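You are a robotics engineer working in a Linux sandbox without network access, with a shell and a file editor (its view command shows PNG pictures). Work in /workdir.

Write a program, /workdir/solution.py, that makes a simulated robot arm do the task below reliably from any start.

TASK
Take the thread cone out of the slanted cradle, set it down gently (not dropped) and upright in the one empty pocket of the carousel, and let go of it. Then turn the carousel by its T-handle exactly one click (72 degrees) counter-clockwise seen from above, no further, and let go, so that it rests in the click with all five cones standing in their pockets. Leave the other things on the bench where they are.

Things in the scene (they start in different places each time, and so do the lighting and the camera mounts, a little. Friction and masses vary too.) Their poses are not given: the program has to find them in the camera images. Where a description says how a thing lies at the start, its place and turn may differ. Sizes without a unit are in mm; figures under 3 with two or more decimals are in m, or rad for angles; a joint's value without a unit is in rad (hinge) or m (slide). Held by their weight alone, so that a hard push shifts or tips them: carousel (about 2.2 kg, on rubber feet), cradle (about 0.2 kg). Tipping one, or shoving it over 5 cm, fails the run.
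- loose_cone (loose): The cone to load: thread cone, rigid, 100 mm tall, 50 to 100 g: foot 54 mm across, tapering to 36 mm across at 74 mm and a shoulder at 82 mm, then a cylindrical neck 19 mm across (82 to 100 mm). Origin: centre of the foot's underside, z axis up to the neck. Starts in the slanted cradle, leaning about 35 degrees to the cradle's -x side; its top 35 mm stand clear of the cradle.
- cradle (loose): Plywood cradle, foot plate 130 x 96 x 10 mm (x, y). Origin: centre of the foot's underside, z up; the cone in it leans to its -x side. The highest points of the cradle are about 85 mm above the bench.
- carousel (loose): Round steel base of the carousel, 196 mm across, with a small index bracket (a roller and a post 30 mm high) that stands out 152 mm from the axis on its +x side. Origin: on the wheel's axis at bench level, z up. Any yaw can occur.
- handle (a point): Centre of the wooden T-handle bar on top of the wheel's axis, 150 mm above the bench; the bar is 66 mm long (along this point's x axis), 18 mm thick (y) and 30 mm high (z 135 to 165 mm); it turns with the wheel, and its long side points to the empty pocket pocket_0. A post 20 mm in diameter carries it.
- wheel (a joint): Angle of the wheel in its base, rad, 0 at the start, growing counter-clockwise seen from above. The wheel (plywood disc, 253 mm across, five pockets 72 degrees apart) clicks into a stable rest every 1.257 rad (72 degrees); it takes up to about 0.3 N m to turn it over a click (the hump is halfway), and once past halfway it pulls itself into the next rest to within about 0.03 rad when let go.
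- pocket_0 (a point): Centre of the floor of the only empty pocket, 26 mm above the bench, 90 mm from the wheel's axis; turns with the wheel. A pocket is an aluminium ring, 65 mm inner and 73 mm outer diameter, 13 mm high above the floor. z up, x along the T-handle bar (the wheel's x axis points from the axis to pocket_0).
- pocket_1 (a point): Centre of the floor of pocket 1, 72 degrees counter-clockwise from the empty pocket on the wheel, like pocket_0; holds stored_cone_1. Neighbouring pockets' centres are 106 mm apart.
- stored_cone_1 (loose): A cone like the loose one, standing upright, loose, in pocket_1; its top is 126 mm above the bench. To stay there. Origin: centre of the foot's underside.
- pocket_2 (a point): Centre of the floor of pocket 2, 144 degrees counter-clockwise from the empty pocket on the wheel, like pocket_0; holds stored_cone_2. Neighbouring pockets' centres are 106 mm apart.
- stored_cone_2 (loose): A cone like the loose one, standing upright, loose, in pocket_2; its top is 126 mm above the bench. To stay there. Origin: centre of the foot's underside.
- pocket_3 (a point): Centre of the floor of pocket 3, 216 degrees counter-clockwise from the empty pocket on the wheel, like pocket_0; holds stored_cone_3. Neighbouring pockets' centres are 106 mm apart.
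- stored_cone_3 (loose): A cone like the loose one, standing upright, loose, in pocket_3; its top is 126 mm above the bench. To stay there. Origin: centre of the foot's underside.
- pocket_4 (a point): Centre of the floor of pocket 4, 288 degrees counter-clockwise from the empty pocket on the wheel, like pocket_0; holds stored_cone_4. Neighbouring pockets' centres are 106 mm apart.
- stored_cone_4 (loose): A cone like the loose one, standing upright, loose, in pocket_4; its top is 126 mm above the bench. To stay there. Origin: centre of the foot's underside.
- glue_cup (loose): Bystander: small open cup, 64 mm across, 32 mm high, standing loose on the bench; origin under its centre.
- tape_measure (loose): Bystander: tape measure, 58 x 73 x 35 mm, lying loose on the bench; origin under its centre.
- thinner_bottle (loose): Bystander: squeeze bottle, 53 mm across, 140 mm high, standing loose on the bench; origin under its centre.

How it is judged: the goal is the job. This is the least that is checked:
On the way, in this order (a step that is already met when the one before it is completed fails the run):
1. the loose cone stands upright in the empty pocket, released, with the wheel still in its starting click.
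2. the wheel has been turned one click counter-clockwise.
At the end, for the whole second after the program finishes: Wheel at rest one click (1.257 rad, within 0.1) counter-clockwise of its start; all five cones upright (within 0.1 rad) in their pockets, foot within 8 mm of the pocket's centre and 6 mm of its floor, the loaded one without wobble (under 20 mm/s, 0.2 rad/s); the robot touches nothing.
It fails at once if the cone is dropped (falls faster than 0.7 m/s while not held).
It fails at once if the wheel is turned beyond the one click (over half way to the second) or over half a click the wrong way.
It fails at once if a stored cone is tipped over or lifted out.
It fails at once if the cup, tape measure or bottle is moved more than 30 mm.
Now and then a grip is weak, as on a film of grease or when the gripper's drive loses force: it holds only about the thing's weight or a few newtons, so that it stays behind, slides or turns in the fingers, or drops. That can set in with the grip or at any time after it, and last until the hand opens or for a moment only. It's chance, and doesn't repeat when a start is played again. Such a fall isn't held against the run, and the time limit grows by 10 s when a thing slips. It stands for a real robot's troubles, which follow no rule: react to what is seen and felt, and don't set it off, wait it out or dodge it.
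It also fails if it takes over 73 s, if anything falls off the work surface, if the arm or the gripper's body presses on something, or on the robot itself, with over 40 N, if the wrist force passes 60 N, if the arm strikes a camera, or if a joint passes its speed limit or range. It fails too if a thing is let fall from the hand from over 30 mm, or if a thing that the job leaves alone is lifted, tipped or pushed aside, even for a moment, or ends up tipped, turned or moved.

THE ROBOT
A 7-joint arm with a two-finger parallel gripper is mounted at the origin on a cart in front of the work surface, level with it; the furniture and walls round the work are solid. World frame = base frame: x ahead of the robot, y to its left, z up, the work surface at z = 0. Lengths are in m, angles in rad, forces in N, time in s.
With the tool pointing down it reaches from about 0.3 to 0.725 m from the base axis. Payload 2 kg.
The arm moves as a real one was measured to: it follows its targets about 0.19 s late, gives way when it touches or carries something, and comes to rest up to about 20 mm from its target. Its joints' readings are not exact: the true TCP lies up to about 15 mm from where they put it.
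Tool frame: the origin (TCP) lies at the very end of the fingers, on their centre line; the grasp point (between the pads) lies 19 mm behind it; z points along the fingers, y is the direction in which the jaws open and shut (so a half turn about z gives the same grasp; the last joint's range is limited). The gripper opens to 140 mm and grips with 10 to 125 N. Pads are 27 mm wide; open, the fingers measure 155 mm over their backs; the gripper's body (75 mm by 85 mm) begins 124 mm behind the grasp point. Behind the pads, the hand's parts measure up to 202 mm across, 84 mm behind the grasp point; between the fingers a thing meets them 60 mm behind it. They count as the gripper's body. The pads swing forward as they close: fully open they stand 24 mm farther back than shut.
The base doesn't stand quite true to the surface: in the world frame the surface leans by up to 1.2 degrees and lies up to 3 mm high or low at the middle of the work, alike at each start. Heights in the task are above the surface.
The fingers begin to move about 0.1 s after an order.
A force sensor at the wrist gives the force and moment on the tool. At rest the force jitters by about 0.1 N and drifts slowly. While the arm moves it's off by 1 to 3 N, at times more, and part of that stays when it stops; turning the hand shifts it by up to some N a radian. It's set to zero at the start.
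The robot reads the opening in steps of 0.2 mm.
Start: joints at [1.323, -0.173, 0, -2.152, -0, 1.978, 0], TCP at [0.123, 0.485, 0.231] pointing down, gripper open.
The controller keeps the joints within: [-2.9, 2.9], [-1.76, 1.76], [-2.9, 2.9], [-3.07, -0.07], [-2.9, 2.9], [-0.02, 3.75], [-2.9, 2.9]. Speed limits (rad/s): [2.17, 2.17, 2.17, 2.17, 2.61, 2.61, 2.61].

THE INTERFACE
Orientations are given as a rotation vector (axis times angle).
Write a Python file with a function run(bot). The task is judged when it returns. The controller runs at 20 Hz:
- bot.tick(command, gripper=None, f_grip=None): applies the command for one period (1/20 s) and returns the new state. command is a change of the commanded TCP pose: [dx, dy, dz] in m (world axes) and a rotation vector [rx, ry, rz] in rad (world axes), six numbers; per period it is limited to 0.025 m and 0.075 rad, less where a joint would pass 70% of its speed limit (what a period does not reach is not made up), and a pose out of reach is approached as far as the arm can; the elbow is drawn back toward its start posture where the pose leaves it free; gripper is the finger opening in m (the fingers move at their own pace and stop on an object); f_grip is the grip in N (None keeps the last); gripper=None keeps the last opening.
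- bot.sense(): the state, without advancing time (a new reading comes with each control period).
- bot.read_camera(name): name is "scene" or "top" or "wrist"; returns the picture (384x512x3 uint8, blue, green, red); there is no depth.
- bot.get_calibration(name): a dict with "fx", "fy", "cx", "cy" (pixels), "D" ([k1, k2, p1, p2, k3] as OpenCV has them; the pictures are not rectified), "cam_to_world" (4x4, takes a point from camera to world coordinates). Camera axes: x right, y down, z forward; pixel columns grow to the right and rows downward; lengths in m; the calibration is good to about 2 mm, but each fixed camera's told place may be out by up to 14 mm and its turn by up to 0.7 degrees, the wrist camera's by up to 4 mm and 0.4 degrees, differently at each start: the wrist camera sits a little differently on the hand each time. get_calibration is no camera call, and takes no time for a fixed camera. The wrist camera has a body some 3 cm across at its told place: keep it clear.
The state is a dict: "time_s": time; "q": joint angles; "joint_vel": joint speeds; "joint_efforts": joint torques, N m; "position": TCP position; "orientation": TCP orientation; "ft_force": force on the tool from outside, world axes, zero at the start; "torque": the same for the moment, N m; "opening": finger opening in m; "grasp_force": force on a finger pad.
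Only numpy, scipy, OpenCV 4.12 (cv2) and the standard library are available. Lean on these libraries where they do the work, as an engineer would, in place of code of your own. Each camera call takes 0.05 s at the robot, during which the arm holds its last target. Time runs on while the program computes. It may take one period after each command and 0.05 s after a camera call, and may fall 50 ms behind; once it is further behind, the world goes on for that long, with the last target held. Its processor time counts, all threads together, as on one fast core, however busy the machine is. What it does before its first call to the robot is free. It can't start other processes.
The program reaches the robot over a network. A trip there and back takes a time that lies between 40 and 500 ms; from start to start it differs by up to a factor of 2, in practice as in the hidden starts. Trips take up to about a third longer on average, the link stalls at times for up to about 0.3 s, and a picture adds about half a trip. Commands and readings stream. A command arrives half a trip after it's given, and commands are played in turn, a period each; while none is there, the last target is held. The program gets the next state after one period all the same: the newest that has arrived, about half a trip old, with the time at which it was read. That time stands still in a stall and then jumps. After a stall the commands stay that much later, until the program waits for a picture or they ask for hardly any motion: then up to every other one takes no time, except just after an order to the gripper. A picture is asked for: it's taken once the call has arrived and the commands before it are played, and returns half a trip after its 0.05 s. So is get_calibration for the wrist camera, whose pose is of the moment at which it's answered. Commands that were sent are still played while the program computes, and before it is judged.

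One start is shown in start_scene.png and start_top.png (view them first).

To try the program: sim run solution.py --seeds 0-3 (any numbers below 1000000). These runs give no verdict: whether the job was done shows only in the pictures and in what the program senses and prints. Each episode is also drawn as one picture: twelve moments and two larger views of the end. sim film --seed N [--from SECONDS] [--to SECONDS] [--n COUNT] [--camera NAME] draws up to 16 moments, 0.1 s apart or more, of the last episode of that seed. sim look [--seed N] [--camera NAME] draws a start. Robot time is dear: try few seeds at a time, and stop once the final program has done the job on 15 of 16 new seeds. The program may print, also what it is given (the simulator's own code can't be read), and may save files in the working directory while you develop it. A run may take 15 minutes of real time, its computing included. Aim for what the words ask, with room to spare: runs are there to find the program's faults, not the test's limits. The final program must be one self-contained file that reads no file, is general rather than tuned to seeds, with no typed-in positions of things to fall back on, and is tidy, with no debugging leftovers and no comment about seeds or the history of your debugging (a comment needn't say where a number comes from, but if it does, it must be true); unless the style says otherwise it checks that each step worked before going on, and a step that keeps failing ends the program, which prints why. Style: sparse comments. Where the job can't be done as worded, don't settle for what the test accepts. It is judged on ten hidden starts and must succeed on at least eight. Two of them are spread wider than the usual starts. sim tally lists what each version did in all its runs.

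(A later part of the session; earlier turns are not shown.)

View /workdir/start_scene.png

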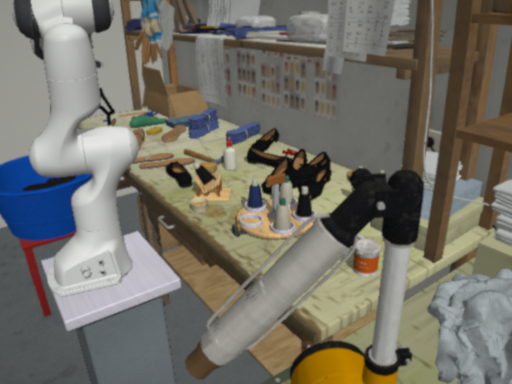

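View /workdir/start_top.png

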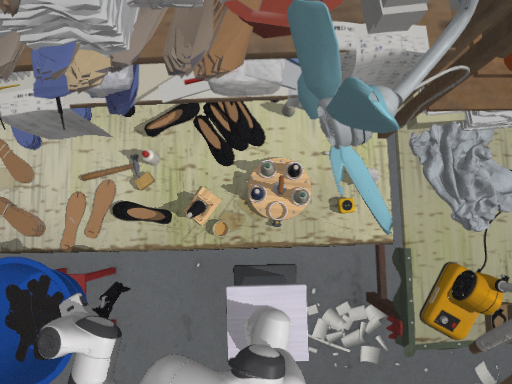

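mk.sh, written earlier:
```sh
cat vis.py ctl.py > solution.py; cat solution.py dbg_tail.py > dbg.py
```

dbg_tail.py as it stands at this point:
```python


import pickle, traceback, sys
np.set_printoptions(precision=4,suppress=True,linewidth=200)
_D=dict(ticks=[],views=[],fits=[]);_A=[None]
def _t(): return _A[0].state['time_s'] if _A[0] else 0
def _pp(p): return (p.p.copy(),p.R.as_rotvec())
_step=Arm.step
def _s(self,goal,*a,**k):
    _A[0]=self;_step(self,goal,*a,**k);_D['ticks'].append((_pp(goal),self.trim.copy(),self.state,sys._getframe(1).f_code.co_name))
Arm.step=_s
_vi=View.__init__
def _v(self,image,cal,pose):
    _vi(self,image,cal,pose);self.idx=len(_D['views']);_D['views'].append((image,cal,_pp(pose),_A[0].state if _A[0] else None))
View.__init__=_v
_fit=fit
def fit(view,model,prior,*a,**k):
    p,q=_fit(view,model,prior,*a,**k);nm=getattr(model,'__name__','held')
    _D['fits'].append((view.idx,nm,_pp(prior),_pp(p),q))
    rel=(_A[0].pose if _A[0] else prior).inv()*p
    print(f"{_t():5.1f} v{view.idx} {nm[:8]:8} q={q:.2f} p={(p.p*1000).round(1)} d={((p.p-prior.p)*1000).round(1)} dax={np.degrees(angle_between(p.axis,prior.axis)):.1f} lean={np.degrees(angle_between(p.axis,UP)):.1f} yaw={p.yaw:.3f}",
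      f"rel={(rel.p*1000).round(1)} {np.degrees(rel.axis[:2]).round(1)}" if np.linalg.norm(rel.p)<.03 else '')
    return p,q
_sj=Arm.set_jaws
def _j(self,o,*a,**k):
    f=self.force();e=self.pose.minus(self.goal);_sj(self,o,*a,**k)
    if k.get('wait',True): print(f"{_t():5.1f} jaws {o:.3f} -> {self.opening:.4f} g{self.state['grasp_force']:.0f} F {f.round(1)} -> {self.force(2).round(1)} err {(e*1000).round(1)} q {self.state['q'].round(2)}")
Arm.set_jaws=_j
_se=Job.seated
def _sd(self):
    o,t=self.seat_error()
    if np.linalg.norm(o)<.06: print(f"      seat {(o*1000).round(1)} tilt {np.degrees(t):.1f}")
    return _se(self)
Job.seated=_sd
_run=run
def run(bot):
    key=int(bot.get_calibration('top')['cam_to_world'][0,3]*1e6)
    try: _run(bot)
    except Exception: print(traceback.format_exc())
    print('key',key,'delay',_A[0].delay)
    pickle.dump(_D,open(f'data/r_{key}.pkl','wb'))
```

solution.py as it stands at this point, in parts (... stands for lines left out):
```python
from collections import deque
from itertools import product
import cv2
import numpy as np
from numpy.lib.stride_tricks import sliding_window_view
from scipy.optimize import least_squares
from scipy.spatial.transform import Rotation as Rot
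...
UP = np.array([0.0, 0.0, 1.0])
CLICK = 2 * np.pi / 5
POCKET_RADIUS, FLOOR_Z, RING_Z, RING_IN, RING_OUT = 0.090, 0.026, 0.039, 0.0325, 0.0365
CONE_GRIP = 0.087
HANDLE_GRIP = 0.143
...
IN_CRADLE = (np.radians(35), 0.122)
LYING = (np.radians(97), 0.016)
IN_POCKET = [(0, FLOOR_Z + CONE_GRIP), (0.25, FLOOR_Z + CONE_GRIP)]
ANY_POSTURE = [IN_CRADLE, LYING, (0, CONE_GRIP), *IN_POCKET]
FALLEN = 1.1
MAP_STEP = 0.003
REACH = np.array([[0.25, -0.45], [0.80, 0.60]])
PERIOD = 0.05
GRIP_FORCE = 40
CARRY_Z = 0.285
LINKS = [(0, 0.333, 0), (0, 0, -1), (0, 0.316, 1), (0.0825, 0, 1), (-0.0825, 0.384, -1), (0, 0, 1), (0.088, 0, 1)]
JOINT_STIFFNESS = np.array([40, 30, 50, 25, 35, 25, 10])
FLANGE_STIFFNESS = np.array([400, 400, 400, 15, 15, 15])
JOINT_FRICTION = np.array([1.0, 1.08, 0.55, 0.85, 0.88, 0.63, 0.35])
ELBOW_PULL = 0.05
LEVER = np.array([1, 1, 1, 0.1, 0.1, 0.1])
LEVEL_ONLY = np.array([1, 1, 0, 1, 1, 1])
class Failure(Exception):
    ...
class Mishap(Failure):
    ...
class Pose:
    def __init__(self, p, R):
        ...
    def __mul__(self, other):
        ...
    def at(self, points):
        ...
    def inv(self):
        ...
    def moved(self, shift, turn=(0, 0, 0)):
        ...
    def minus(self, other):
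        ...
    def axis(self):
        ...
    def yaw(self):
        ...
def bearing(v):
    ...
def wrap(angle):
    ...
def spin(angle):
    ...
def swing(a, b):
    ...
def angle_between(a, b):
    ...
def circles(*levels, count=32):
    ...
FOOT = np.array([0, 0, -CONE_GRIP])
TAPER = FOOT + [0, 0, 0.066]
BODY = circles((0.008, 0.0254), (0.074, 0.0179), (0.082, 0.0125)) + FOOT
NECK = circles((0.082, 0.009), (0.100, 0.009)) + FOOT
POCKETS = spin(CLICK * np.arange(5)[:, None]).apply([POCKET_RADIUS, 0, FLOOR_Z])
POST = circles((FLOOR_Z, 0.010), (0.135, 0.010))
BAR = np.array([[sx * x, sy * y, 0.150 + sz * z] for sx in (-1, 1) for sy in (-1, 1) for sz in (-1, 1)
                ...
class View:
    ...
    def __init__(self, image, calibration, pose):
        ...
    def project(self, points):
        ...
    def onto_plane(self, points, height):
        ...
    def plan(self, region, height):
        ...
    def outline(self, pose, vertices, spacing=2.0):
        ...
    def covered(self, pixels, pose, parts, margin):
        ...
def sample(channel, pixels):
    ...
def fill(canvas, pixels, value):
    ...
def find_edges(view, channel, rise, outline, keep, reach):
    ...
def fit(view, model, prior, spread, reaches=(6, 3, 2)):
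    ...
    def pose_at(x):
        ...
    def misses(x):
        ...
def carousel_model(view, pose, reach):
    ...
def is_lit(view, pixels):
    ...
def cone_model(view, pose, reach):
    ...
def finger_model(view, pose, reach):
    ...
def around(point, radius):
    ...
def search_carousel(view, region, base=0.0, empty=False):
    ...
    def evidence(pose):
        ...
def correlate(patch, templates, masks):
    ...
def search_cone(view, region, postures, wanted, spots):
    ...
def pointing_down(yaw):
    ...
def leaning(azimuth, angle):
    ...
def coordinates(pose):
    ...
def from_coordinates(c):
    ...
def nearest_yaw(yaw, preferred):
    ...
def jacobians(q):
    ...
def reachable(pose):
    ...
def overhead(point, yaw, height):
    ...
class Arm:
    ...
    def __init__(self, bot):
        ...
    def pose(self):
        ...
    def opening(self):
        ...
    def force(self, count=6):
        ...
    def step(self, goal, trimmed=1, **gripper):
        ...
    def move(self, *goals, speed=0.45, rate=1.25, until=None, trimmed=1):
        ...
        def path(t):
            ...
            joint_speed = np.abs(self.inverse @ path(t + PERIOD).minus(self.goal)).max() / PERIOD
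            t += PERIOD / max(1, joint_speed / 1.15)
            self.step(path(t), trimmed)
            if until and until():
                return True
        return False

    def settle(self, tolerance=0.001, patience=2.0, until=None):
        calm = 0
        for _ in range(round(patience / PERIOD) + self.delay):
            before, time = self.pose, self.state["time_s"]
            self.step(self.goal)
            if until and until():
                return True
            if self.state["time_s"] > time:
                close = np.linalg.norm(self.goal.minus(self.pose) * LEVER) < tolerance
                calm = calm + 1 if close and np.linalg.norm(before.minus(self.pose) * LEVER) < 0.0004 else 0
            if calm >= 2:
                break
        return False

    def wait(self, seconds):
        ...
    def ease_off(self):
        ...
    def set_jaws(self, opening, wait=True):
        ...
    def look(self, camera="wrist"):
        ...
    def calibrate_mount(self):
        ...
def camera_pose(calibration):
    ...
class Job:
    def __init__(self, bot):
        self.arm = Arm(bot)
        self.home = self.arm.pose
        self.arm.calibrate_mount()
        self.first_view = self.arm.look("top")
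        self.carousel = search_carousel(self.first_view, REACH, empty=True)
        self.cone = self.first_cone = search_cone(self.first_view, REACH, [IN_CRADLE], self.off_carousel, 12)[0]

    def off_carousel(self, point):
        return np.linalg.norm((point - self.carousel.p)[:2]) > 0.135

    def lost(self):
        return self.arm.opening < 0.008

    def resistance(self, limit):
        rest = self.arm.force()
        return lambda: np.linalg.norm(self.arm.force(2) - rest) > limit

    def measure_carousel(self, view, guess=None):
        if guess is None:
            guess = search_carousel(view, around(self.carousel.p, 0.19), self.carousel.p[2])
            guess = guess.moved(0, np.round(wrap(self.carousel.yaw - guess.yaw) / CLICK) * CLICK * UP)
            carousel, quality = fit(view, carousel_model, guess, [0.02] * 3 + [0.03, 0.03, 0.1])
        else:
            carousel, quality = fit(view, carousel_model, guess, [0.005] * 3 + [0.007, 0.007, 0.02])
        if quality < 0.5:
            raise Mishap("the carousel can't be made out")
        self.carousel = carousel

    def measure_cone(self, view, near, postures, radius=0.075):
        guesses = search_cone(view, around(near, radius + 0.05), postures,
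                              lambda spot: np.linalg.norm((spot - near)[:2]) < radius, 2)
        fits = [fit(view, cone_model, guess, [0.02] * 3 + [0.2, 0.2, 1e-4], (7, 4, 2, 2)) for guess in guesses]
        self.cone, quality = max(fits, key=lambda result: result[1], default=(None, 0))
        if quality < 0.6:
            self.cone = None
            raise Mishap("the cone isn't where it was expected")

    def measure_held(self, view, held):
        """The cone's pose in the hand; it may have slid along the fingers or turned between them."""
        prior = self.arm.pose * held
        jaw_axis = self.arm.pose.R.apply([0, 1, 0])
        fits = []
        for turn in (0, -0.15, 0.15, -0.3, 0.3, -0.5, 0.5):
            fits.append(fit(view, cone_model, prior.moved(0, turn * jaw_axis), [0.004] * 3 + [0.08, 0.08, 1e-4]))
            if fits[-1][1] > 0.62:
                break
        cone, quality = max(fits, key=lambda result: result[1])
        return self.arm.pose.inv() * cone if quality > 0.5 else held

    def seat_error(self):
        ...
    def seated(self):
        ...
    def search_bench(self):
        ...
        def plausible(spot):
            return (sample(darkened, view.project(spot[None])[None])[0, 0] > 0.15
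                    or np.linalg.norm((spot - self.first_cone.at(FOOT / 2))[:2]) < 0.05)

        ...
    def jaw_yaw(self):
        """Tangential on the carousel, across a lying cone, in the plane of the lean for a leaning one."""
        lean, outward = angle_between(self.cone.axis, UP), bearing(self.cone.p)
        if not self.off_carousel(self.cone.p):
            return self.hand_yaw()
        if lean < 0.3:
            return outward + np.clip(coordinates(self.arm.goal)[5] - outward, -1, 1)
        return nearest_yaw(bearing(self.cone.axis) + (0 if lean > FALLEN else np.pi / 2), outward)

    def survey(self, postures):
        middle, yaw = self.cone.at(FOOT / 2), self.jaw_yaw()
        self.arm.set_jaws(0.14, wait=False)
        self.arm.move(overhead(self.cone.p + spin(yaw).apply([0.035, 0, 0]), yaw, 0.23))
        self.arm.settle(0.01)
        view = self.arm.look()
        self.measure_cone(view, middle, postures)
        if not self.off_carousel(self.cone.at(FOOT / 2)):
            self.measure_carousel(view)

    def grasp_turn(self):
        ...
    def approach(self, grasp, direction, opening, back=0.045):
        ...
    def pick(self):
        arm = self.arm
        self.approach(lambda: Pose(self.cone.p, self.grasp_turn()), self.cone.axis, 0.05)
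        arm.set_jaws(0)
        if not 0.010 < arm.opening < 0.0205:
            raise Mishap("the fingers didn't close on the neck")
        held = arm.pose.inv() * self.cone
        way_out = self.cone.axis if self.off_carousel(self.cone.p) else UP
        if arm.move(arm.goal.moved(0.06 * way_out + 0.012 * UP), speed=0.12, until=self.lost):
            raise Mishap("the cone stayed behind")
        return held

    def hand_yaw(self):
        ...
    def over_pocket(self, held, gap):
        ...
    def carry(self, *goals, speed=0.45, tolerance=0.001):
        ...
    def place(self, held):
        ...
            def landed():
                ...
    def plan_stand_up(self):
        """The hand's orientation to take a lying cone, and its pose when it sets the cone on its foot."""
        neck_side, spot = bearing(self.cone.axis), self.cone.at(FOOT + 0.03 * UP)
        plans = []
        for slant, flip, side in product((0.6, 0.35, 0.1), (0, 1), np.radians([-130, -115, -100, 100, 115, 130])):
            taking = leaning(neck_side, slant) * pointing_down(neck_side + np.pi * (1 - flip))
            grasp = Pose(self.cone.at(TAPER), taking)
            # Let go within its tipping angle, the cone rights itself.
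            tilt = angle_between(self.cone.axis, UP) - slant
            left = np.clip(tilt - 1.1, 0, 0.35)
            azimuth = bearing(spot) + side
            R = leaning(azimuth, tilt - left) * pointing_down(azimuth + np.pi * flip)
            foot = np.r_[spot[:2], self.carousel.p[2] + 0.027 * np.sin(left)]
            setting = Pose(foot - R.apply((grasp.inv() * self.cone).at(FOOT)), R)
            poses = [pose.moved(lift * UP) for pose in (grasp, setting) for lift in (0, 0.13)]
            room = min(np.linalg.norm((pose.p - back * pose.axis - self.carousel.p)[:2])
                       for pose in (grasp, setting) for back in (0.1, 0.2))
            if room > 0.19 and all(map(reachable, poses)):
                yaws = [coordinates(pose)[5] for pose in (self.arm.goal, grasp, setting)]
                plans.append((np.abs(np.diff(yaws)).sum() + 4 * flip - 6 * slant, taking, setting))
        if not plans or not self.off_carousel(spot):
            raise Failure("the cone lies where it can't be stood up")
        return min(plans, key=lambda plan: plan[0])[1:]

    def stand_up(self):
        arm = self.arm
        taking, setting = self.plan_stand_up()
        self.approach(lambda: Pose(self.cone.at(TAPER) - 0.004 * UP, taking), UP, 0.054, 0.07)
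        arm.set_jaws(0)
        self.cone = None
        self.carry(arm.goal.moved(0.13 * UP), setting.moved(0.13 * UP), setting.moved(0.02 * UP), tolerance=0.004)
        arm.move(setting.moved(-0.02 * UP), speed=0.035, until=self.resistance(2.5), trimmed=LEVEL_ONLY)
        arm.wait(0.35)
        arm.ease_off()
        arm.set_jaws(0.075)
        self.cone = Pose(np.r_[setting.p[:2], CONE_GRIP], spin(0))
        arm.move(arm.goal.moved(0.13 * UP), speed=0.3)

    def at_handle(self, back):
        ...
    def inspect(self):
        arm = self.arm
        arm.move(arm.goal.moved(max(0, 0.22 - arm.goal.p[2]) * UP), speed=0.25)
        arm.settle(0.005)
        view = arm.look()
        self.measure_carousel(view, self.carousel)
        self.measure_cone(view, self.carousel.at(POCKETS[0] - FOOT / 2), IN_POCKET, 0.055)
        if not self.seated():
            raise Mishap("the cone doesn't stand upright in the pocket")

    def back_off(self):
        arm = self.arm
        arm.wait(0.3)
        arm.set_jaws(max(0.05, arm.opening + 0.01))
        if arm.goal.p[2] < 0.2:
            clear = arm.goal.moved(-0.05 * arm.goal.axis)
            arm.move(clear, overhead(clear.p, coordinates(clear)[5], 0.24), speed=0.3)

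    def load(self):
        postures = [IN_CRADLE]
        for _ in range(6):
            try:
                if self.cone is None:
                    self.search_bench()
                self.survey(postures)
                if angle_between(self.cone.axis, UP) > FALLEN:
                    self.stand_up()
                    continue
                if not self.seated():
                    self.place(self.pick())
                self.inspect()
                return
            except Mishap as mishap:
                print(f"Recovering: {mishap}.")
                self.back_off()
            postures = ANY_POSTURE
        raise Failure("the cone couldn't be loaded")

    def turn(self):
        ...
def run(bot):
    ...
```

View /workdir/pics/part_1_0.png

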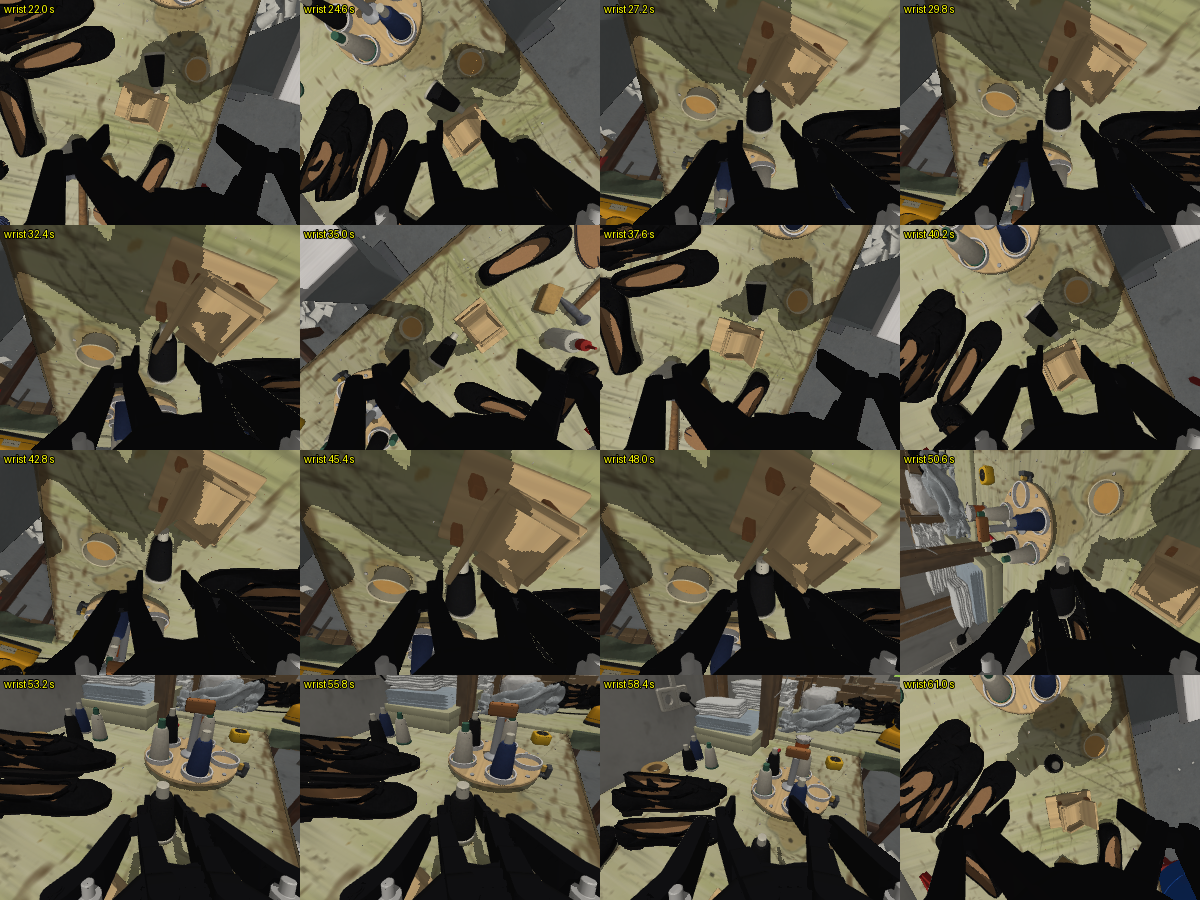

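```bash
cd /workdir; python3 - <<'E'
s=open('ctl.py').read()
def rep(a,b):
    global s
    assert a in s,a
    s=s.replace(a,b)
rep('''        self.cone = self.first_cone = search_cone(self.first_view, REACH, [IN_CRADLE], self.off_carousel, 12)[0]
''','''        self.candidates = search_cone(self.first_view, REACH, [IN_CRADLE], self.off_carousel, 12)
        self.cone = self.cradle = None
''')
rep("self.first_cone.at(FOOT / 2))[:2]) < 0.05","self.cradle)[:2]) < 0.05")
rep('''                if self.cone is None:
                    self.search_bench()
                self.survey(postures)
''','''                if self.cradle is None:
                    self.cone = self.candidates.pop(0)
                    self.survey([IN_CRADLE])
                    self.cradle = self.cone.at(FOOT / 2)
                else:
                    if self.cone is None:
                        self.search_bench()
                    self.survey(ANY_POSTURE)
''')
rep("        postures = [IN_CRADLE]\n","");rep("            postures = ANY_POSTURE\n","")
rep('''        return nearest_yaw(bearing(self.cone.axis) + (0 if lean > FALLEN else np.pi / 2), outward)
''','''        if lean > FALLEN:
            footward = wrap(bearing(-self.cone.axis) - outward)
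            return outward + (footward if abs(footward) < 2.5 else wrap(footward + np.pi))
        return nearest_yaw(bearing(self.cone.axis) + np.pi / 2, outward)
''')
rep('''            room = min(np.linalg.norm((pose.p - back * pose.axis - self.carousel.p)[:2])
                       for pose in (grasp, setting) for back in (0.1, 0.2))
            if room > 0.19 and all(map(reachable, poses)):
                yaws = [coordinates(pose)[5] for pose in (self.arm.goal, grasp, setting)]
                plans.append((np.abs(np.diff(yaws)).sum() + 4 * flip - 6 * slant, taking, setting))
''','''            hand = np.array([pose.p - back * pose.axis for pose in (grasp, setting) for back in (0.05, 0.1, 0.2)])
            to_carousel, to_cradle = (np.linalg.norm((hand - p)[:, :2], axis=1) for p in (self.carousel.p, self.cradle))
            if to_carousel.min() > 0.17 and all(map(reachable, poses)):
                turning = np.abs(np.diff([coordinates(pose)[5] for pose in (self.arm.goal, grasp, setting)])).sum()
                crowding = np.sum((0.09 - to_cradle[hand[:, 2] < 0.13]).clip(0))
                plans.append((turning + 4 * flip - 6 * slant + 100 * crowding, taking, setting))
''')
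rep('''    def resistance(''','''    def grip(self):
        """Close the fingers, and close them afresh if they come up short of force."""
        arm = self.arm
        arm.set_jaws(0)
        for _ in range(2):
            if self.lost() or arm.state["grasp_force"] > 0.4 * GRIP_FORCE:
                break
            print("The grip is weak; gripping again.")
            arm.set_jaws(arm.opening + 0.02)
            arm.set_jaws(0)

    def resistance(''')
rep("        arm.set_jaws(0)\n        if not 0.010","        self.grip()\n        if not 0.010")
rep("        arm.set_jaws(0)\n        self.cone = None","        self.grip()\n        self.cone = None")
a=s.index('    def turn(');b=s.index('def run(')
s=s[:a]+'''    def angle_left(self, target):
        self.arm.settle(0.004)
        view = self.arm.look()
        self.measure_carousel(view, search_carousel(view, around(self.carousel.p, 0.19), self.carousel.p[2]))
        angle = wrap(target - self.carousel.yaw)
        if not -0.4 * CLICK < angle < 1.4 * CLICK:
            raise Mishap("the handle points in an unexpected direction")
        return angle

    def twist(self, angle):
        arm = self.arm
        blocked = self.resistance(10)
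        if arm.move(self.at_handle(0), speed=0.1, until=blocked) or arm.settle(0.0015, until=blocked):
            raise Mishap("the fingers met something on the way to the handle")
        self.grip()
        if not 0.010 < arm.opening < 0.024:
            raise Mishap("the fingers didn't close on the handle")
        if arm.move(arm.goal.moved(0, angle * self.carousel.axis), rate=0.7, until=self.resistance(15), trimmed=0):
            raise Mishap("the wheel resists")
        arm.wait(0.6)
        arm.set_jaws(max(0.05, arm.opening + 0.02))
        arm.move(arm.goal.moved(0.085 * UP), speed=0.2)

    def turn(self):
        target = self.carousel.yaw + CLICK
        for _ in range(4):
            try:
                self.arm.set_jaws(0.05, wait=False)
                self.arm.move(self.at_handle(0.075))
                angle = self.angle_left(target)
                if abs(angle) > 0.06:
                    self.twist(angle)
                    if abs(self.angle_left(target)) > 0.06:
                        raise Mishap("the wheel isn't in the next click")
                return
            except Mishap as mishap:
                self.recover(mishap)
        raise Failure("the wheel couldn't be turned")


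'''+s[b:]
rep('''                print(f"Recovering: {mishap}.")
                self.back_off()
''','''                self.recover(mishap)
''')
a=s.index('    def back_off(');b=s.index('    def load(')
s=s[:a]+'''    def recover(self, mishap):
        """Let go and back away; the fingers stay shut on a cone that is still in the air."""
        print(f"Recovering: {mishap}.")
        arm = self.arm
        arm.wait(0.3)
        if arm.goal.p[2] < 0.2 or self.lost():
            arm.set_jaws(max(0.05, arm.opening + 0.01), wait=arm.goal.p[2] < 0.2)
        if arm.goal.p[2] < 0.2:
            clear = arm.goal.moved(-0.05 * arm.goal.axis)
            arm.move(clear, overhead(clear.p, coordinates(clear)[5], 0.24), speed=0.3)

'''+s[b:]
rep('''        """Let go and back away; the fingers stay shut on a cone that is still in the air."""
''','')
rep('''        if arm.goal.p[2] < 0.2 or self.lost():
            arm.set_jaws(max(0.05, arm.opening + 0.01), wait=arm.goal.p[2] < 0.2)
        if arm.goal.p[2] < 0.2:
''','''        if arm.goal.p[2] < 0.2:
            arm.set_jaws(max(0.05, arm.opening + 0.01))
''')
# never abandon a held cone because of a poor picture
a=s.index('    def measure_carousel(');b=s.index('    def measure_cone(')
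s=s[:a]+'''    def measure_carousel(self, view, guess=None):
        """Fit the carousel from `guess`, or else from the rings, taking the wheel to be in its known click."""
        if guess is not None:
            carousel, quality = fit(view, carousel_model, guess, [0.005] * 3 + [0.01, 0.01, 0.02])
        if guess is None or quality < 0.6:
            yaw = (guess or self.carousel).yaw
            guess = search_carousel(view, around(self.carousel.p, 0.19), self.carousel.p[2])
            guess = guess.moved(0, np.round(wrap(yaw - guess.yaw) / CLICK) * CLICK * UP)
            carousel, quality = fit(view, carousel_model, guess, [0.02] * 3 + [0.03, 0.03, 0.1])
        if quality < 0.45:
            raise Failure("the carousel can't be made out")
        self.carousel = carousel

'''+s[b:]
rep("        for _ in range(round(patience / PERIOD) + self.delay):","        for _ in range(self.delay + (40 if tolerance < 0.002 else 22)):")
rep("tolerance=0.001, patience=2.0, until","tolerance=0.001, until")
open('ctl.py','w').write(s)
E
sh mk.sh; cat dbg.py > probe.py; cat >> probe.py <<'E'

_g=Job.grip;_c=[0]
def _grip(self):
    _c[0]+=1;_g(self)
    if _c[0]==1:
        a=self.arm;a.set_jaws(.03);g=a.goal;a.move(g.moved(-.03*g.axis));a.set_jaws(0,wait=False);a.state=dict(a.state,opening=.016)
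Job.grip=_grip
_gt=Job.grasp_turn
def _turn(self):
    if _c[0]==0: return _gt(self)
    az=bearing(self.cone.axis)
    return leaning(az,angle_between(self.cone.axis,UP)-.3)*pointing_down(nearest_yaw(az,bearing(self.cone.p)))
Job.grasp_turn=_turn
_tw=Job.twist;_k=[0]
def _twist(self,a):
    _k[0]+=1;_tw(self,.45 if _k[0]==1 else a)
Job.twist=_twist
E
sim run probe.py --seeds 4
```

```text
seed 4: ran (60.6 s, 1.58 s of it while the program computed)
  peaks (forces smoothed over 0.04 s; joint_speed as a share of its limit): {'wrist_N': 7.55, 'joint_speed': 0.46}
  printed:
      0.0 v0 finger_m q=1.00 p=[121.2 480.6 225.3] d=[-0.6 -1.  -1.4] dax=0.0 lean=179.4 yaw=1.327 rel=[-1.1 -0.3  1.4] [0. 0.]
      3.6 v2 cone_mod q=1.00 p=[502.8 331.7 129.2] d=[ 0.5 -0.3  7.2] dax=3.7 lean=34.6 yaw=2.356 
      3.6 v2 cone_mod q=0.27 p=[419.9 388.6 133.6] d=[ 8.3 -0.9 11.6] dax=12.6 lean=22.4 yaw=2.881 
      6.6 v3 cone_mod q=0.95 p=[500.7 336.4 130. ] d=[-2.2  4.8  0.8] dax=1.1 lean=35.2 yaw=2.357 
     10.3 jaws 0.000 -> 0.0157 g39 F [-0.1  0.1 -0.1] -> [-0.3  0.4 -0.1] err [ 1.3  0.8  1.1  3.9 -2.5 -1. ] q [ 1.03  0.32 -0.16 -1.9  -0.62  2.02  0.51]
     10.7 jaws 0.030 -> 0.0299 g0 F [-0.2  0.3 -0.1] -> [-0.1  0.1 -0.2] err [ 1.2  0.7  0.8  3.4 -2.3 -0.9] q [ 1.03  0.32 -0.16 -1.9  -0.62  2.02  0.51]
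    Recovering: the cone stayed behind.
     12.4 jaws 0.050 -> 0.0499 g0 F [-0.   0.4 -0.6] -> [ 0.1  0.2 -0.2] err [ 3.8 -3.4 -5.1 -2.7 -4.2  2. ] q [ 1.07  0.29 -0.15 -1.86 -0.6   1.93  0.5 ]
     15.4 v4 cone_mod q=1.00 p=[503.2 330.9 130.5] d=[0.5 0.2 8.5] dax=3.9 lean=34.5 yaw=2.356 
     15.4 v4 cone_mod q=0.19 p=[603.6 300.7  10.1] d=[-5.   3.1 -5.9] dax=7.9 lean=91.4 yaw=2.286 
     18.6 v5 cone_mod q=0.98 p=[501.7 334.8 128.4] d=[-1.5  3.9 -2.1] dax=0.7 lean=35.2 yaw=2.357 
     21.1 jaws 0.000 -> 0.0157 g39 F [0.3 0.7 0. ] -> [ 0.2  0.6 -0.5] err [-0.2 -0.7  0.5 -1.7  0.3 -1.4] q [ 0.85  0.24 -0.12 -1.94 -0.34  2.13  1.82]
     25.6 v6 carousel q=0.92 p=[553.1 -85.5   5.2] d=[ 1.1 -0.5  5.2] dax=2.0 lean=2.0 yaw=-2.634 
     25.6 v6 cone_mod q=0.61 p=[ 453.3 -109.6  283.8] d=[-0.9 -0.5  0.6] dax=0.3 lean=17.5 yaw=-2.549 rel=[-2.2  0.6  0.7] [-17.    0.2]
     25.6 v6 cone_mod q=0.61 p=[ 453.6 -109.2  282.2] d=[-0.6 -0.1 -1. ] dax=8.6 lean=17.4 yaw=-2.549 rel=[-1.8  0.4  2.2] [-16.8   0.2]
     25.6 v6 cone_mod q=0.28 p=[ 455.3 -108.3  281.3] d=[ 1.1  0.8 -1.9] dax=0.9 lean=25.2 yaw=-2.546 rel=[0.2 0.4 3.1] [-24.2  -0.4]
     25.6 v6 cone_mod q=0.16 p=[ 453.3 -107.4  281.7] d=[-0.9  1.7 -1.5] dax=0.6 lean=0.9 yaw=-2.549 rel=[-1.1 -1.4  2.8] [-0.5 -0.4]
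     25.6 v6 cone_mod q=0.19 p=[ 451.8 -108.   281.8] d=[-2.4  1.1 -1.4] dax=5.0 lean=30.1 yaw=-2.545 rel=[-2.7 -1.6  2.6] [-28.5  -2.3]
     25.6 v6 cone_mod q=0.19 p=[ 453.9 -107.7  282.6] d=[-0.3  1.4 -0.6] dax=2.5 lean=13.0 yaw=-2.543 rel=[-0.8 -0.8  1.8] [13.1 -1.8]
     25.6 v6 cone_mod q=0.11 p=[ 453.2 -109.   282. ] d=[-1.   0.1 -1.2] dax=7.3 lean=52.3 yaw=-2.504 rel=[-2.   0.   2.5] [-45.   -3.8]
     28.0 v7 carousel q=0.96 p=[551.1 -83.3   6.2] d=[-2.   2.2  1. ] dax=0.8 lean=1.3 yaw=-2.628 
     28.0 v7 cone_mod q=0.61 p=[ 471.1 -128.2  147.7] d=[-0.  -0.   0.6] dax=0.4 lean=2.3 yaw=-2.540 rel=[-1.9  0.4  1.6] [-17.2   0.2]
     28.0 v7 cone_mod q=0.42 p=[ 470.  -128.2  144.4] d=[-1.2  0.  -2.7] dax=4.7 lean=2.6 yaw=-2.543 rel=[-2.  -0.3  5.1] [-12.8   1.5]
     28.0 v7 cone_mod q=0.60 p=[ 471.  -128.2  147.7] d=[-0.1 -0.   0.6] dax=8.1 lean=2.4 yaw=-2.540 rel=[-2.   0.4  1.6] [-17.3   0.1]
     28.0 v7 cone_mod q=0.27 p=[ 470.5 -126.2  145. ] d=[-0.6  2.  -2.1] dax=1.0 lean=15.5 yaw=-2.545 rel=[-0.8 -1.7  4.1] [-0.3 -0.8]
     28.0 v7 cone_mod q=0.23 p=[ 469.3 -126.9  145.7] d=[-1.9  1.3 -1.5] dax=5.2 lean=14.2 yaw=-2.534 rel=[-2.3 -1.7  3.8] [-28.1  -1.8]
     28.0 v7 cone_mod q=0.34 p=[ 471.2 -126.4  146.7] d=[ 0.   1.8 -0.5] dax=4.7 lean=22.5 yaw=-2.544 rel=[-0.8 -1.2  2.4] [ 6.9 -0.1]
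     28.0 v7 cone_mod q=0.19 p=[ 469.1 -127.6  146.7] d=[-2.1  0.6 -0.4] dax=5.2 lean=28.5 yaw=-2.518 rel=[-3.1 -1.1  3. ] [-39.3  -4.5]
     31.4 v8 cone_mod q=0.61 p=[ 470.  -128.2  116.8] d=[ 0.1 -0.   0.6] dax=0.3 lean=1.4 yaw=-2.530 rel=[-2.1  0.5  1. ] [-17.4   0.4]
     31.4 v8 cone_mod q=0.39 p=[ 468.7 -128.3  113.1] d=[-1.2 -0.1 -3.1] dax=4.1 lean=3.6 yaw=-2.532 rel=[-2.1 -0.2  4.9] [-12.7   1.3]
     31.4 v8 cone_mod q=0.31 p=[ 468.2 -127.3  119.1] d=[-1.7  0.9  2.9] dax=2.1 lean=8.5 yaw=-2.528 rel=[-3.8 -1.1 -0.9] [-23.8  -1.4]
     31.4 v8 cone_mod q=0.30 p=[ 469.5 -126.4  115.2] d=[-0.4  1.8 -1. ] dax=1.2 lean=17.0 yaw=-2.531 rel=[-1.2 -1.4  2.4] [ 0.6 -0.7]
     31.4 v8 cone_mod q=0.21 p=[ 467.9 -127.1  114.9] d=[-2.   1.1 -1.3] dax=3.9 lean=15.2 yaw=-2.524 rel=[-2.7 -1.6  3.2] [-29.7  -1.9]
     31.4 v8 cone_mod q=0.29 p=[ 470.1 -126.4  116.8] d=[0.2 1.8 0.6] dax=2.6 lean=25.0 yaw=-2.529 rel=[-1.1 -1.   0.7] [8.6 0.4]
     31.4 v8 cone_mod q=0.22 p=[ 468.2 -127.9  114.3] d=[-1.7  0.3 -1.8] dax=7.8 lean=34.6 yaw=-2.498 rel=[-2.7 -0.8  3.7] [-43.7  -6.5]
          seat [ 0.3  0.4 -0.6] tilt 0.2
     32.1 jaws 0.050 -> 0.0499 g0 F [-0.6  0.6  4.4] -> [-0.   0.5  0.2] err [-0.4 -0.8  2.  -0.9  0.5  4.4] q [-0.07  0.11 -0.07 -2.1  -0.19  1.99 -0.56]
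     33.6 v9 carousel q=0.96 p=[550.3 -84.8   5.2] d=[-0.8 -1.5 -1. ] dax=0.4 lean=1.0 yaw=-2.624 
    Recovering: the cone isn't where it was expected.
     40.8 v11 cone_mod q=0.98 p=[ 470.7 -129.1  114.5] d=[-4.  -0.2 27.5] dax=1.8 lean=1.8 yaw=-0.000 
     40.8 v11 carousel q=0.95 p=[552.2 -83.7   5.6] d=[-0.1  2.1  0.3] dax=1.5 lean=1.5 yaw=-2.626 
          seat [ 0.4  0.7 -1.9] tilt 0.2
     41.2 v12 carousel q=0.95 p=[552.4 -83.8   5.2] d=[ 0.2 -0.1 -0.3] dax=0.2 lean=1.7 yaw=-2.627 
     41.2 v12 cone_mod q=0.99 p=[ 470.5 -129.1  115.5] d=[-1.5 -0.9  2.5] dax=1.9 lean=1.9 yaw=-0.000 
          seat [ 0.4  0.7 -0.2] tilt 0.2
     42.9 v13 carousel q=0.94 p=[552.2 -84.7   5.8] d=[0.8 0.2 0.6] dax=1.2 lean=1.2 yaw=-2.629 
     45.0 jaws 0.000 -> 0.0162 g42 F [-0.2  0.3 -0.4] -> [-2.2  1.4  3.1] err [-0.9 -0.  -0.6  0.3  2.6 -2.6] q [-0.06  0.04 -0.1  -2.12  0.01  2.19 -0.67]
     47.1 jaws 0.050 -> 0.0499 g0 F [-2.6  1.3  3.9] -> [-0.  0.  0.] err [ -1.1   1.4  -0.2   2.7   2.2 -15.4] q [-0.1   0.04 -0.05 -2.12  0.01  2.19 -1.11]
     49.4 v14 carousel q=0.91 p=[552.4 -85.3   5.5] d=[ 1.2  0.3 -0.3] dax=1.1 lean=1.1 yaw=-2.623 
    Recovering: the wheel isn't in the next click.
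     51.2 v15 carousel q=0.94 p=[551.9 -85.4   5.8] d=[0.5 1.  0.3] dax=1.2 lean=1.2 yaw=-2.625 
     53.3 jaws 0.000 -> 0.0162 g41 F [-0.   0.2 -0.3] -> [-1.3  0.7  1.1] err [-0.7  0.1 -1.1 -0.4  0.9 -2.5] q [-0.14  0.04 -0.02 -2.13  0.01  2.19 -0.67]
     57.1 jaws 0.050 -> 0.0499 g0 F [-1.   1.1 -1.4] -> [ 0.3 -0.2 -0. ] err [-0.9  1.6 -0.7  1.4  6.1 -2.8] q [-0.15  0.05  0.   -2.11  0.    2.17 -1.92]
     59.2 v16 carousel q=0.91 p=[552.5 -84.8   6.3] d=[1.5 1.6 0.5] dax=1.2 lean=1.2 yaw=-1.373 
    Done: the cone is loaded and the wheel rests in the next click.
    key 379373 delay 5
seed 4 drawn, picture: /workdir/pics/film_14_4.png
1 run
```

```bash
cd /workdir; python3 - <<'E'
s=open('ctl.py').read()
a=s.index('    def measure_cone(');b=s.index('    def measure_held(')
s=s[:a]+'''    def measure_cone(self, view, postures, radius):
        """Fit the cone where it is thought to be, or else within `radius` of there."""
        def refine(guess):
            return fit(view, cone_model, guess, [0.02] * 3 + [0.2, 0.2, 1e-4], (7, 4, 2, 2))

        fits = [refine(self.cone)]
        if fits[0][1] < 0.9:
            near = self.cone.at(FOOT / 2)
            fits += map(refine, search_cone(view, around(near, radius + 0.05), postures,
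                                            lambda spot: np.linalg.norm((spot - near)[:2]) < radius, 2))
        self.cone, quality = max(fits, key=lambda result: result[1])
        if quality < 0.6:
            self.cone = None
            raise Mishap("the cone isn't where it was expected")

'''+s[b:]
s=s.replace("        middle, yaw = self.cone.at(FOOT / 2), self.jaw_yaw()\n","        yaw = self.jaw_yaw()\n").replace("self.measure_cone(view, middle, postures)","self.measure_cone(view, postures, 0.075)").replace("self.measure_cone(view, self.carousel.at(POCKETS[0] - FOOT / 2), IN_POCKET, 0.055)","self.measure_cone(view, IN_POCKET, 0.055)")
s=s.replace("> 0.62:","> 0.58:")
open('ctl.py','w').write(s)
s=open('dbg_tail.py').read()
s=s.replace('    print(f"{_t():5.1f} v{view.idx}','    if q>.4: print(f"{_t():5.1f} v{view.idx}')
open('dbg_tail.py','w').write(s)
E
sh mk.sh; sim run dbg.py --seeds 20,22,23,26,29 | cut -c1-170
```

```text
seed 20: stopped at 16.62 s: the arm or the gripper's body pressed on something with over 40 N (arm wrist2 on shelf_unit_c2) (16.62 s, 0.35 s of it while the program comp
  peaks (forces smoothed over 0.04 s; joint_speed as a share of its limit): {'wrist_N': 8.56, 'joint_speed': 0.48}
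  printed:
      0.0 v0 finger_m q=1.00 p=[121.5 481.4 229.9] d=[-0.4 -0.2  3.2] dax=0.0 lean=179.4 yaw=1.327 rel=[-0.3 -0.3 -3.2] [0. 0.]
      3.9 v2 cone_mod q=1.00 p=[400.6 189.  125.4] d=[-0.8 -1.   3.4] dax=1.2 lean=35.6 yaw=-3.141 
      7.5 v3 cone_mod q=0.87 p=[396.4 192.8 123.6] d=[-4.2  3.8 -1.8] dax=1.7 lean=37.3 yaw=-3.141 
     11.3 jaws 0.000 -> 0.0158 g39 F [ 0.6 -0.3  0.1] -> [ 0.7 -0.2  0. ] err [-0.1 -0.5 -0.5 -2.2  1.6  2.9] q [ 0.38 -0.48  0.18 -2.85 -0.23  2.66  0.76]
     15.5 v4 carousel q=0.96 p=[526.5 -93.9   4.5] d=[1.5 0.1 4.5] dax=1.6 lean=1.6 yaw=0.138 
     15.5 v4 cone_mod q=0.61 p=[609.9 -80.6 284.5] d=[ 0.4 -0.6 -0.6] dax=0.5 lean=16.9 yaw=-2.958 rel=[0.5 0.7 0.5] [-16.5  -0.1]
seed 22: ran (38.73 s, 0.47 s of it while the program computed)
  peaks (forces smoothed over 0.04 s; joint_speed as a share of its limit): {'wrist_N': 5.99, 'joint_speed': 0.59}
  printed:
      0.0 v0 finger_m q=1.00 p=[121.  482.3 227.1] d=[-0.8  0.7  0.4] dax=0.0 lean=179.4 yaw=1.327 rel=[ 0.5 -1.  -0.4] [-0.  0.]
      3.7 v2 cone_mod q=0.58 p=[540.1 348.4 116.7] d=[ 0.1 -2.  -5.3] dax=16.4 lean=49.9 yaw=-2.853 
      3.7 v2 cone_mod q=1.00 p=[552.5 347.5 131.3] d=[0.3 2.4 9.3] dax=4.5 lean=35.8 yaw=-2.879 
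      7.0 v3 cone_mod q=1.00 p=[547.5 353.8 128.9] d=[-5.   6.3 -2.4] dax=1.2 lean=36.0 yaw=-2.879 
     10.6 jaws 0.000 -> 0.0158 g39 F [ 0.2 -0.  -0. ] -> [ 0.2  0.1 -0.3] err [ 0.4  0.6  0.2  1.2  0.7 -0.1] q [ 0.62  0.07 -0.03 -2.36 -1.09  2.87 -0.14]
     18.1 v4 carousel q=0.96 p=[ 530.7 -120.7    5.4] d=[-0.3  0.3  5.4] dax=1.8 lean=1.8 yaw=0.960 
     18.1 v4 cone_mod q=0.68 p=[572.7 -40.4 283.8] d=[ 0.6  0.6 -0.1] dax=0.2 lean=0.2 yaw=-0.538 rel=[0.  0.  1.2] [-0.1  0.2]
     20.3 v5 carousel q=0.92 p=[ 529.6 -117.9    5.2] d=[-1.1  2.8 -0.2] dax=0.3 lean=1.6 yaw=0.964 
     20.3 v5 cone_mod q=0.67 p=[578.5 -43.8 145.9] d=[-0.1  0.1  0.3] dax=0.1 lean=1.9 yaw=-0.535 rel=[-0.   0.2  0.8] [-0.2  0.3]
     23.8 v6 cone_mod q=0.70 p=[580.5 -43.1 119.8] d=[0.  0.  0.2] dax=0.5 lean=1.5 yaw=-0.525 rel=[-0.1  0.1  0.6] [-0.5 -0.1]
          seat [ 0.5 -2.3  1.4] tilt 0.1
     24.5 jaws 0.050 -> 0.0499 g0 F [-0.5 -0.   4.8] -> [0.  0.2 0.1] err [ 2.1 -0.6  2.  -0.1 -6.9  0.3] q [-0.03  0.15 -0.04 -2.07 -0.    2.25  2.11]
     26.7 v7 carousel q=0.92 p=[ 530.5 -119.3    5.5] d=[ 0.8 -1.4  0.3] dax=0.3 lean=1.8 yaw=0.954 
     26.7 v7 cone_mod q=1.00 p=[581.2 -44.8 119.6] d=[ 0.7 -1.6 -0.2] dax=0.1 lean=1.6 yaw=-0.525 
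          seat [ 0.6 -1.4  0.4] tilt 0.3
     28.6 v8 carousel q=0.94 p=[ 528.9 -118.4    4.7] d=[-0.5 -1.1 -0.9] dax=1.6 lean=1.6 yaw=0.955 
     31.4 jaws 0.000 -> 0.0160 g41 F [0.3 0.1 0.1] -> [ 3.6 -0.8 -3.5] err [ 0.   0.2 -1.5  0.1  0.3 -1. ] q [-0.17 -0.01 -0.04 -2.2  -0.01  2.21  1.98]
     35.3 jaws 0.050 -> 0.0499 g0 F [-3.8  0.8  1.3] -> [ 0.1  0.2 -0.1] err [-1.2  0.1  1.3  3.9  0.1 -4.2] q [-0.19 -0.01 -0.03 -2.2  -0.    2.21  0.72]
     37.3 v9 carousel q=0.97 p=[ 528.  -118.7    4.9] d=[3.1 0.8 0.2] dax=1.6 lean=1.6 yaw=2.209 
    Done: the cone is loaded and the wheel rests in the next click.
    key 376198 delay 5
seed 23: ran (33.98 s, 0.39 s of it while the program computed)
  peaks (forces smoothed over 0.04 s; joint_speed as a share of its limit): {'wrist_N': 8.11, 'joint_speed': 0.36}
  printed:
      0.0 v0 finger_m q=1.00 p=[121.2 482.8 231.8] d=[-0.6  1.2  5.1] dax=0.0 lean=179.4 yaw=1.323 rel=[ 0.9 -0.9 -5.1] [-0. -0.]
      3.5 v2 cone_mod q=1.00 p=[517.7 281.  128.8] d=[3.9 1.8 6.8] dax=1.1 lean=34.6 yaw=2.356 
      5.6 v3 cone_mod q=0.97 p=[515.8 286.1 128.6] d=[-1.8  5.1 -0.3] dax=1.4 lean=35.2 yaw=2.356 
      9.3 jaws 0.000 -> 0.0158 g39 F [ 0.  -0.2  0.3] -> [-0.4  0.3  0.5] err [ 0.2 -1.   1.2 -0.3 -1.1 -1.7] q [ 0.89  0.17 -0.1  -2.13 -0.76  2.19  0.43]
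     13.7 v4 carousel q=0.97 p=[538.9 -69.8   5.6] d=[-1.1  0.2  5.6] dax=0.9 lean=0.9 yaw=-2.429 
     13.7 v4 cone_mod q=0.68 p=[ 468.  -125.8  283.7] d=[-0.1 -1.2 -0.5] dax=0.8 lean=1.2 yaw=2.224 rel=[-0.  -0.2  0.7] [0.  0.9]
     15.7 v5 carousel q=0.94 p=[541.7 -67.1   5.6] d=[2.8 2.6 0. ] dax=0.5 lean=1.5 yaw=-2.424 
     15.7 v5 cone_mod q=0.68 p=[ 468.5 -128.7  145.5] d=[ 0.   0.1 -0.4] dax=0.1 lean=0.8 yaw=2.228 rel=[ 0.1 -0.3  1. ] [0.  0.8]
     19.5 v6 cone_mod q=0.68 p=[ 472.5 -128.6  116.1] d=[-0.  -0.2  0.5] dax=0.5 lean=2.0 yaw=2.233 rel=[-0.1 -0.1  0.5] [-0.3  1.2]
          seat [-0.7  2.2 -0.5] tilt 0.5
     20.1 jaws 0.050 -> 0.0499 g0 F [-1.6 -0.6  5.5] -> [ 0.  -0.3 -0.1] err [ 1.1 -1.6  2.  -2.  -6.1  1.1] q [-0.19 -0.12 -0.08 -2.41 -0.01  2.34 -0.98]
     22.3 v7 carousel q=0.94 p=[541.6 -69.1   5.6] d=[-0.1 -2.   0.1] dax=0.3 lean=1.3 yaw=-2.423 
     22.3 v7 cone_mod q=1.00 p=[ 470.7 -129.   115.7] d=[-1.8 -0.4 -0.4] dax=0.2 lean=2.1 yaw=2.233 
          seat [-0.5  0.1 -1.3] tilt 0.9
     23.9 v8 carousel q=0.95 p=[542.4 -70.4   5.9] d=[ 1.8 -0.3  0.2] dax=1.3 lean=1.3 yaw=-2.424 
     26.3 jaws 0.000 -> 0.0160 g42 F [-0.1 -0.4  0.2] -> [-0.1 -0.2 -0.2] err [ 0.2 -0.8 -1.1 -1.4  0.7  1. ] q [-0.16  0.    0.03 -2.17  0.01  2.2  -0.85]
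     30.2 jaws 0.050 -> 0.0499 g0 F [-1.8  1.3 -0.5] -> [-0.4  0.2  0.1] err [-1.2  2.1  0.7  2.3  7.2 -1.5] q [-0.15  0.01  0.02 -2.15  0.    2.18 -2.11]
     32.5 v9 carousel q=0.93 p=[541.8 -70.    6.3] d=[ 0.5 -1.6  0.5] dax=1.0 lean=1.0 yaw=-1.170 
    Done: the cone is loaded and the wheel rests in the next click.
    key 361465 delay 5
seed 26: ran (35.65 s, 0.42 s of it while the program computed)
  peaks (forces smoothed over 0.04 s; joint_speed as a share of its limit): {'wrist_N': 5.99, 'joint_speed': 0.38}
  printed:
      0.0 v0 finger_m q=1.00 p=[123.3 484.1 229.1] d=[1.5 2.5 2.4] dax=0.0 lean=179.4 yaw=1.319 rel=[ 2.7  0.8 -2.5] [-0. -0.]
      3.6 v2 cone_mod q=1.00 p=[609.3 337.7 131.7] d=[-0.8 -0.1  9.7] dax=1.5 lean=35.3 yaw=2.356 
      6.1 v3 cone_mod q=0.97 p=[607.1 342.7 132.2] d=[-2.2  4.9  0.6] dax=1.0 lean=35.7 yaw=2.356 
      9.8 jaws 0.000 -> 0.0158 g39 F [ 0.  -0.1 -0.1] -> [-0.3  0.4  0.2] err [-0.1 -1.5  2.1 -3.3 -3.  -3.1] q [ 0.98  0.51 -0.25 -1.65 -0.58  2.06  0.3 ]
     15.5 v4 carousel q=0.97 p=[ 535.5 -116.4    6.6] d=[-1.5 -1.4  6.6] dax=1.3 lean=1.3 yaw=1.333 
     15.5 v4 cone_mod q=0.66 p=[531.   -9.7 282.1] d=[-1.3  0.6  0. ] dax=0.5 lean=0.4 yaw=-0.244 rel=[ 0.9 -0.7  1.1] [0.1 0.7]
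     18.3 v5 carousel q=0.93 p=[ 534.1 -114.4    5.8] d=[-1.4  2.  -0.8] dax=0.4 lean=1.6 yaw=1.339 
     18.3 v5 cone_mod q=0.72 p=[553.1 -26.9 151.4] d=[-0.6  0.3 -0.1] dax=0.5 lean=1.9 yaw=-0.218 rel=[ 0.8 -0.1  1.1] [0.  1.2]
     21.2 v6 cone_mod q=0.70 p=[553.2 -25.5 119.5] d=[-0.1  0.1  0.5] dax=0.5 lean=1.8 yaw=-0.214 rel=[ 0.7 -0.   0.6] [-0.4  0.9]
          seat [-0.2 -1.4  1.2] tilt 0.4
     21.8 jaws 0.050 -> 0.0499 g0 F [-0.5  0.1  4.1] -> [-0.1 -0.  -0.1] err [ 1.2  0.   2.  -0.4 -6.   0.7] q [ 0.01  0.08 -0.05 -2.15 -0.    2.24  1.76]
     23.9 v7 carousel q=0.91 p=[ 534.6 -115.6    6.3] d=[ 0.5 -1.2  0.5] dax=0.4 lean=1.6 yaw=1.328 
     23.9 v7 cone_mod q=1.00 p=[553.8 -28.2 117.4] d=[ 0.6 -2.7 -2.1] dax=0.2 lean=1.6 yaw=-0.214 
          seat [-1.2 -0.6 -2.1] tilt 0.6
     26.0 v8 carousel q=0.91 p=[ 532.3 -116.1    4.9] d=[-1.2 -2.5 -1.3] dax=1.1 lean=1.1 yaw=1.327 
     28.2 jaws 0.000 -> 0.0162 g41 F [-0.  -0.1 -0.3] -> [-1.6  0.3  2. ] err [-0.9  0.  -1.  -1.9  3.  -0.9] q [-0.16  0.01 -0.05 -2.17 -0.    2.2   1.6 ]
     32.2 jaws 0.050 -> 0.0499 g0 F [ 0.9  0.7 -1.1] -> [ 0.   0.  -0.3] err [  1.6   0.7  -0.5   1.4 -10.6  -0.7] q [-0.19  0.   -0.03 -2.18  0.01  2.21  0.34]
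     34.2 v9 carousel q=0.96 p=[ 533.6 -116.7    5.1] d=[-0.8  0.4  0.1] dax=1.1 lean=1.1 yaw=2.584 
    Done: the cone is loaded and the wheel rests in the next click.
    key 351083 delay 5
seed 29: ran (36.55 s, 0.43 s of it while the program computed)
  peaks (forces smoothed over 0.04 s; joint_speed as a share of its limit): {'wrist_N': 5.17, 'joint_speed': 0.34}
  printed:
      0.0 v0 finger_m q=1.00 p=[121.8 483.5 230.1] d=[-0.1  1.9  3.4] dax=0.0 lean=179.4 yaw=1.327 rel=[ 1.8 -0.5 -3.4] [-0.  0.]
      3.1 v2 cone_mod q=1.00 p=[372.6 223.  123.5] d=[12.9 -2.9  1.5] dax=1.8 lean=35.2 yaw=2.618 
      5.8 v3 cone_mod q=1.00 p=[369.3 227.1 122.8] d=[-3.3  4.1 -0.7] dax=1.1 lean=35.7 yaw=2.618 
      8.0 jaws 0.000 -> 0.0158 g39 F [ 0.2 -0.1  0.3] -> [-0.5 -0.   0.4] err [-0.  -0.3  0.4 -2.1  0.2 -2.9] q [ 0.68 -0.36  0.23 -2.76 -0.82  2.38  0.39]
     14.6 v4 carousel q=0.98 p=[512.7 -85.6   3.4] d=[-0.3 -0.6  3.4] dax=1.4 lean=1.4 yaw=-1.469 
     14.6 v4 cone_mod q=0.70 p=[ 515.1 -160.9  287.2] d=[-1.4  0.3  0.7] dax=0.7 lean=0.8 yaw=0.029 rel=[-0.4 -0.3 -0.8] [-0.1  0.8]
     17.0 v5 carousel q=0.90 p=[514.1 -83.8   3.1] d=[ 1.4  1.8 -0.3] dax=0.1 lean=1.4 yaw=-1.471 
     17.0 v5 cone_mod q=0.70 p=[ 518.4 -175.4  148. ] d=[-0.3  0.1  0.2] dax=0.3 lean=1.7 yaw=0.035 rel=[-0.5 -0.  -1. ] [-0.2  1. ]
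     20.7 v6 cone_mod q=0.70 p=[ 523.1 -173.3  117.3] d=[ 0.1 -0.2 -0.6] dax=0.7 lean=1.8 yaw=0.032 rel=[-0.2 -0.1 -0.4] [-0.9  0.8]
          seat [1.1 3.2 1.2] tilt 0.8
     21.3 jaws 0.050 -> 0.0499 g0 F [-1.5 -0.4  5.3] -> [-0.9 -1.1  0.1] err [ 2.5  0.5  2.  -0.4 -8.6 -1. ] q [-0.29  0.08 -0.04 -2.17  0.01  2.26  1.14]
     23.6 v7 carousel q=0.98 p=[514.  -85.5   3.3] d=[-0.1 -1.7  0.3] dax=0.2 lean=1.3 yaw=-1.467 
     23.6 v7 cone_mod q=1.00 p=[ 521.8 -174.9  116.2] d=[-1.2 -1.6 -1. ] dax=0.5 lean=1.8 yaw=0.032 
          seat [ 1.4  1.2 -0.2] tilt 1.0
     25.8 v8 carousel q=0.94 p=[516.1 -84.8   4.8] d=[ 0.1 -1.3  1.5] dax=1.3 lean=1.3 yaw=-1.466 
     29.2 jaws 0.000 -> 0.0162 g42 F [-0.8 -0.8  0.2] -> [-3.  -0.5  2.4] err [-0.6  0.2  0.9  0.5 -0.1  0.6] q [-0.2  -0.06  0.03 -2.25  0.01  2.21  1.29]
     33.1 jaws 0.050 -> 0.0499 g0 F [ 2.8  0.5 -1.3] -> [-0.1 -1.   0.3] err [ 0.9  1.5 -0.1  2.3  0.2  0.4] q [-0.17 -0.06 -0.   -2.25  0.01  2.21  0.03]
     35.1 v9 carousel q=0.98 p=[515.5 -85.8   5.2] d=[0.4 0.  0.4] dax=0.9 lean=0.9 yaw=-0.211 
    Done: the cone is loaded and the wheel rests in the next click.
    key 382916 delay 5
seed 20 drawn, picture: /workdir/pics/film_19_20.png
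seed 22 drawn, picture: /workdir/pics/film_19_22.png
seed 23 drawn, picture: /workdir/pics/film_19_23.png
seed 26 drawn, picture: /workdir/pics/film_19_26.png
seed 29 drawn, picture: /workdir/pics/film_19_29.png
5 run
```

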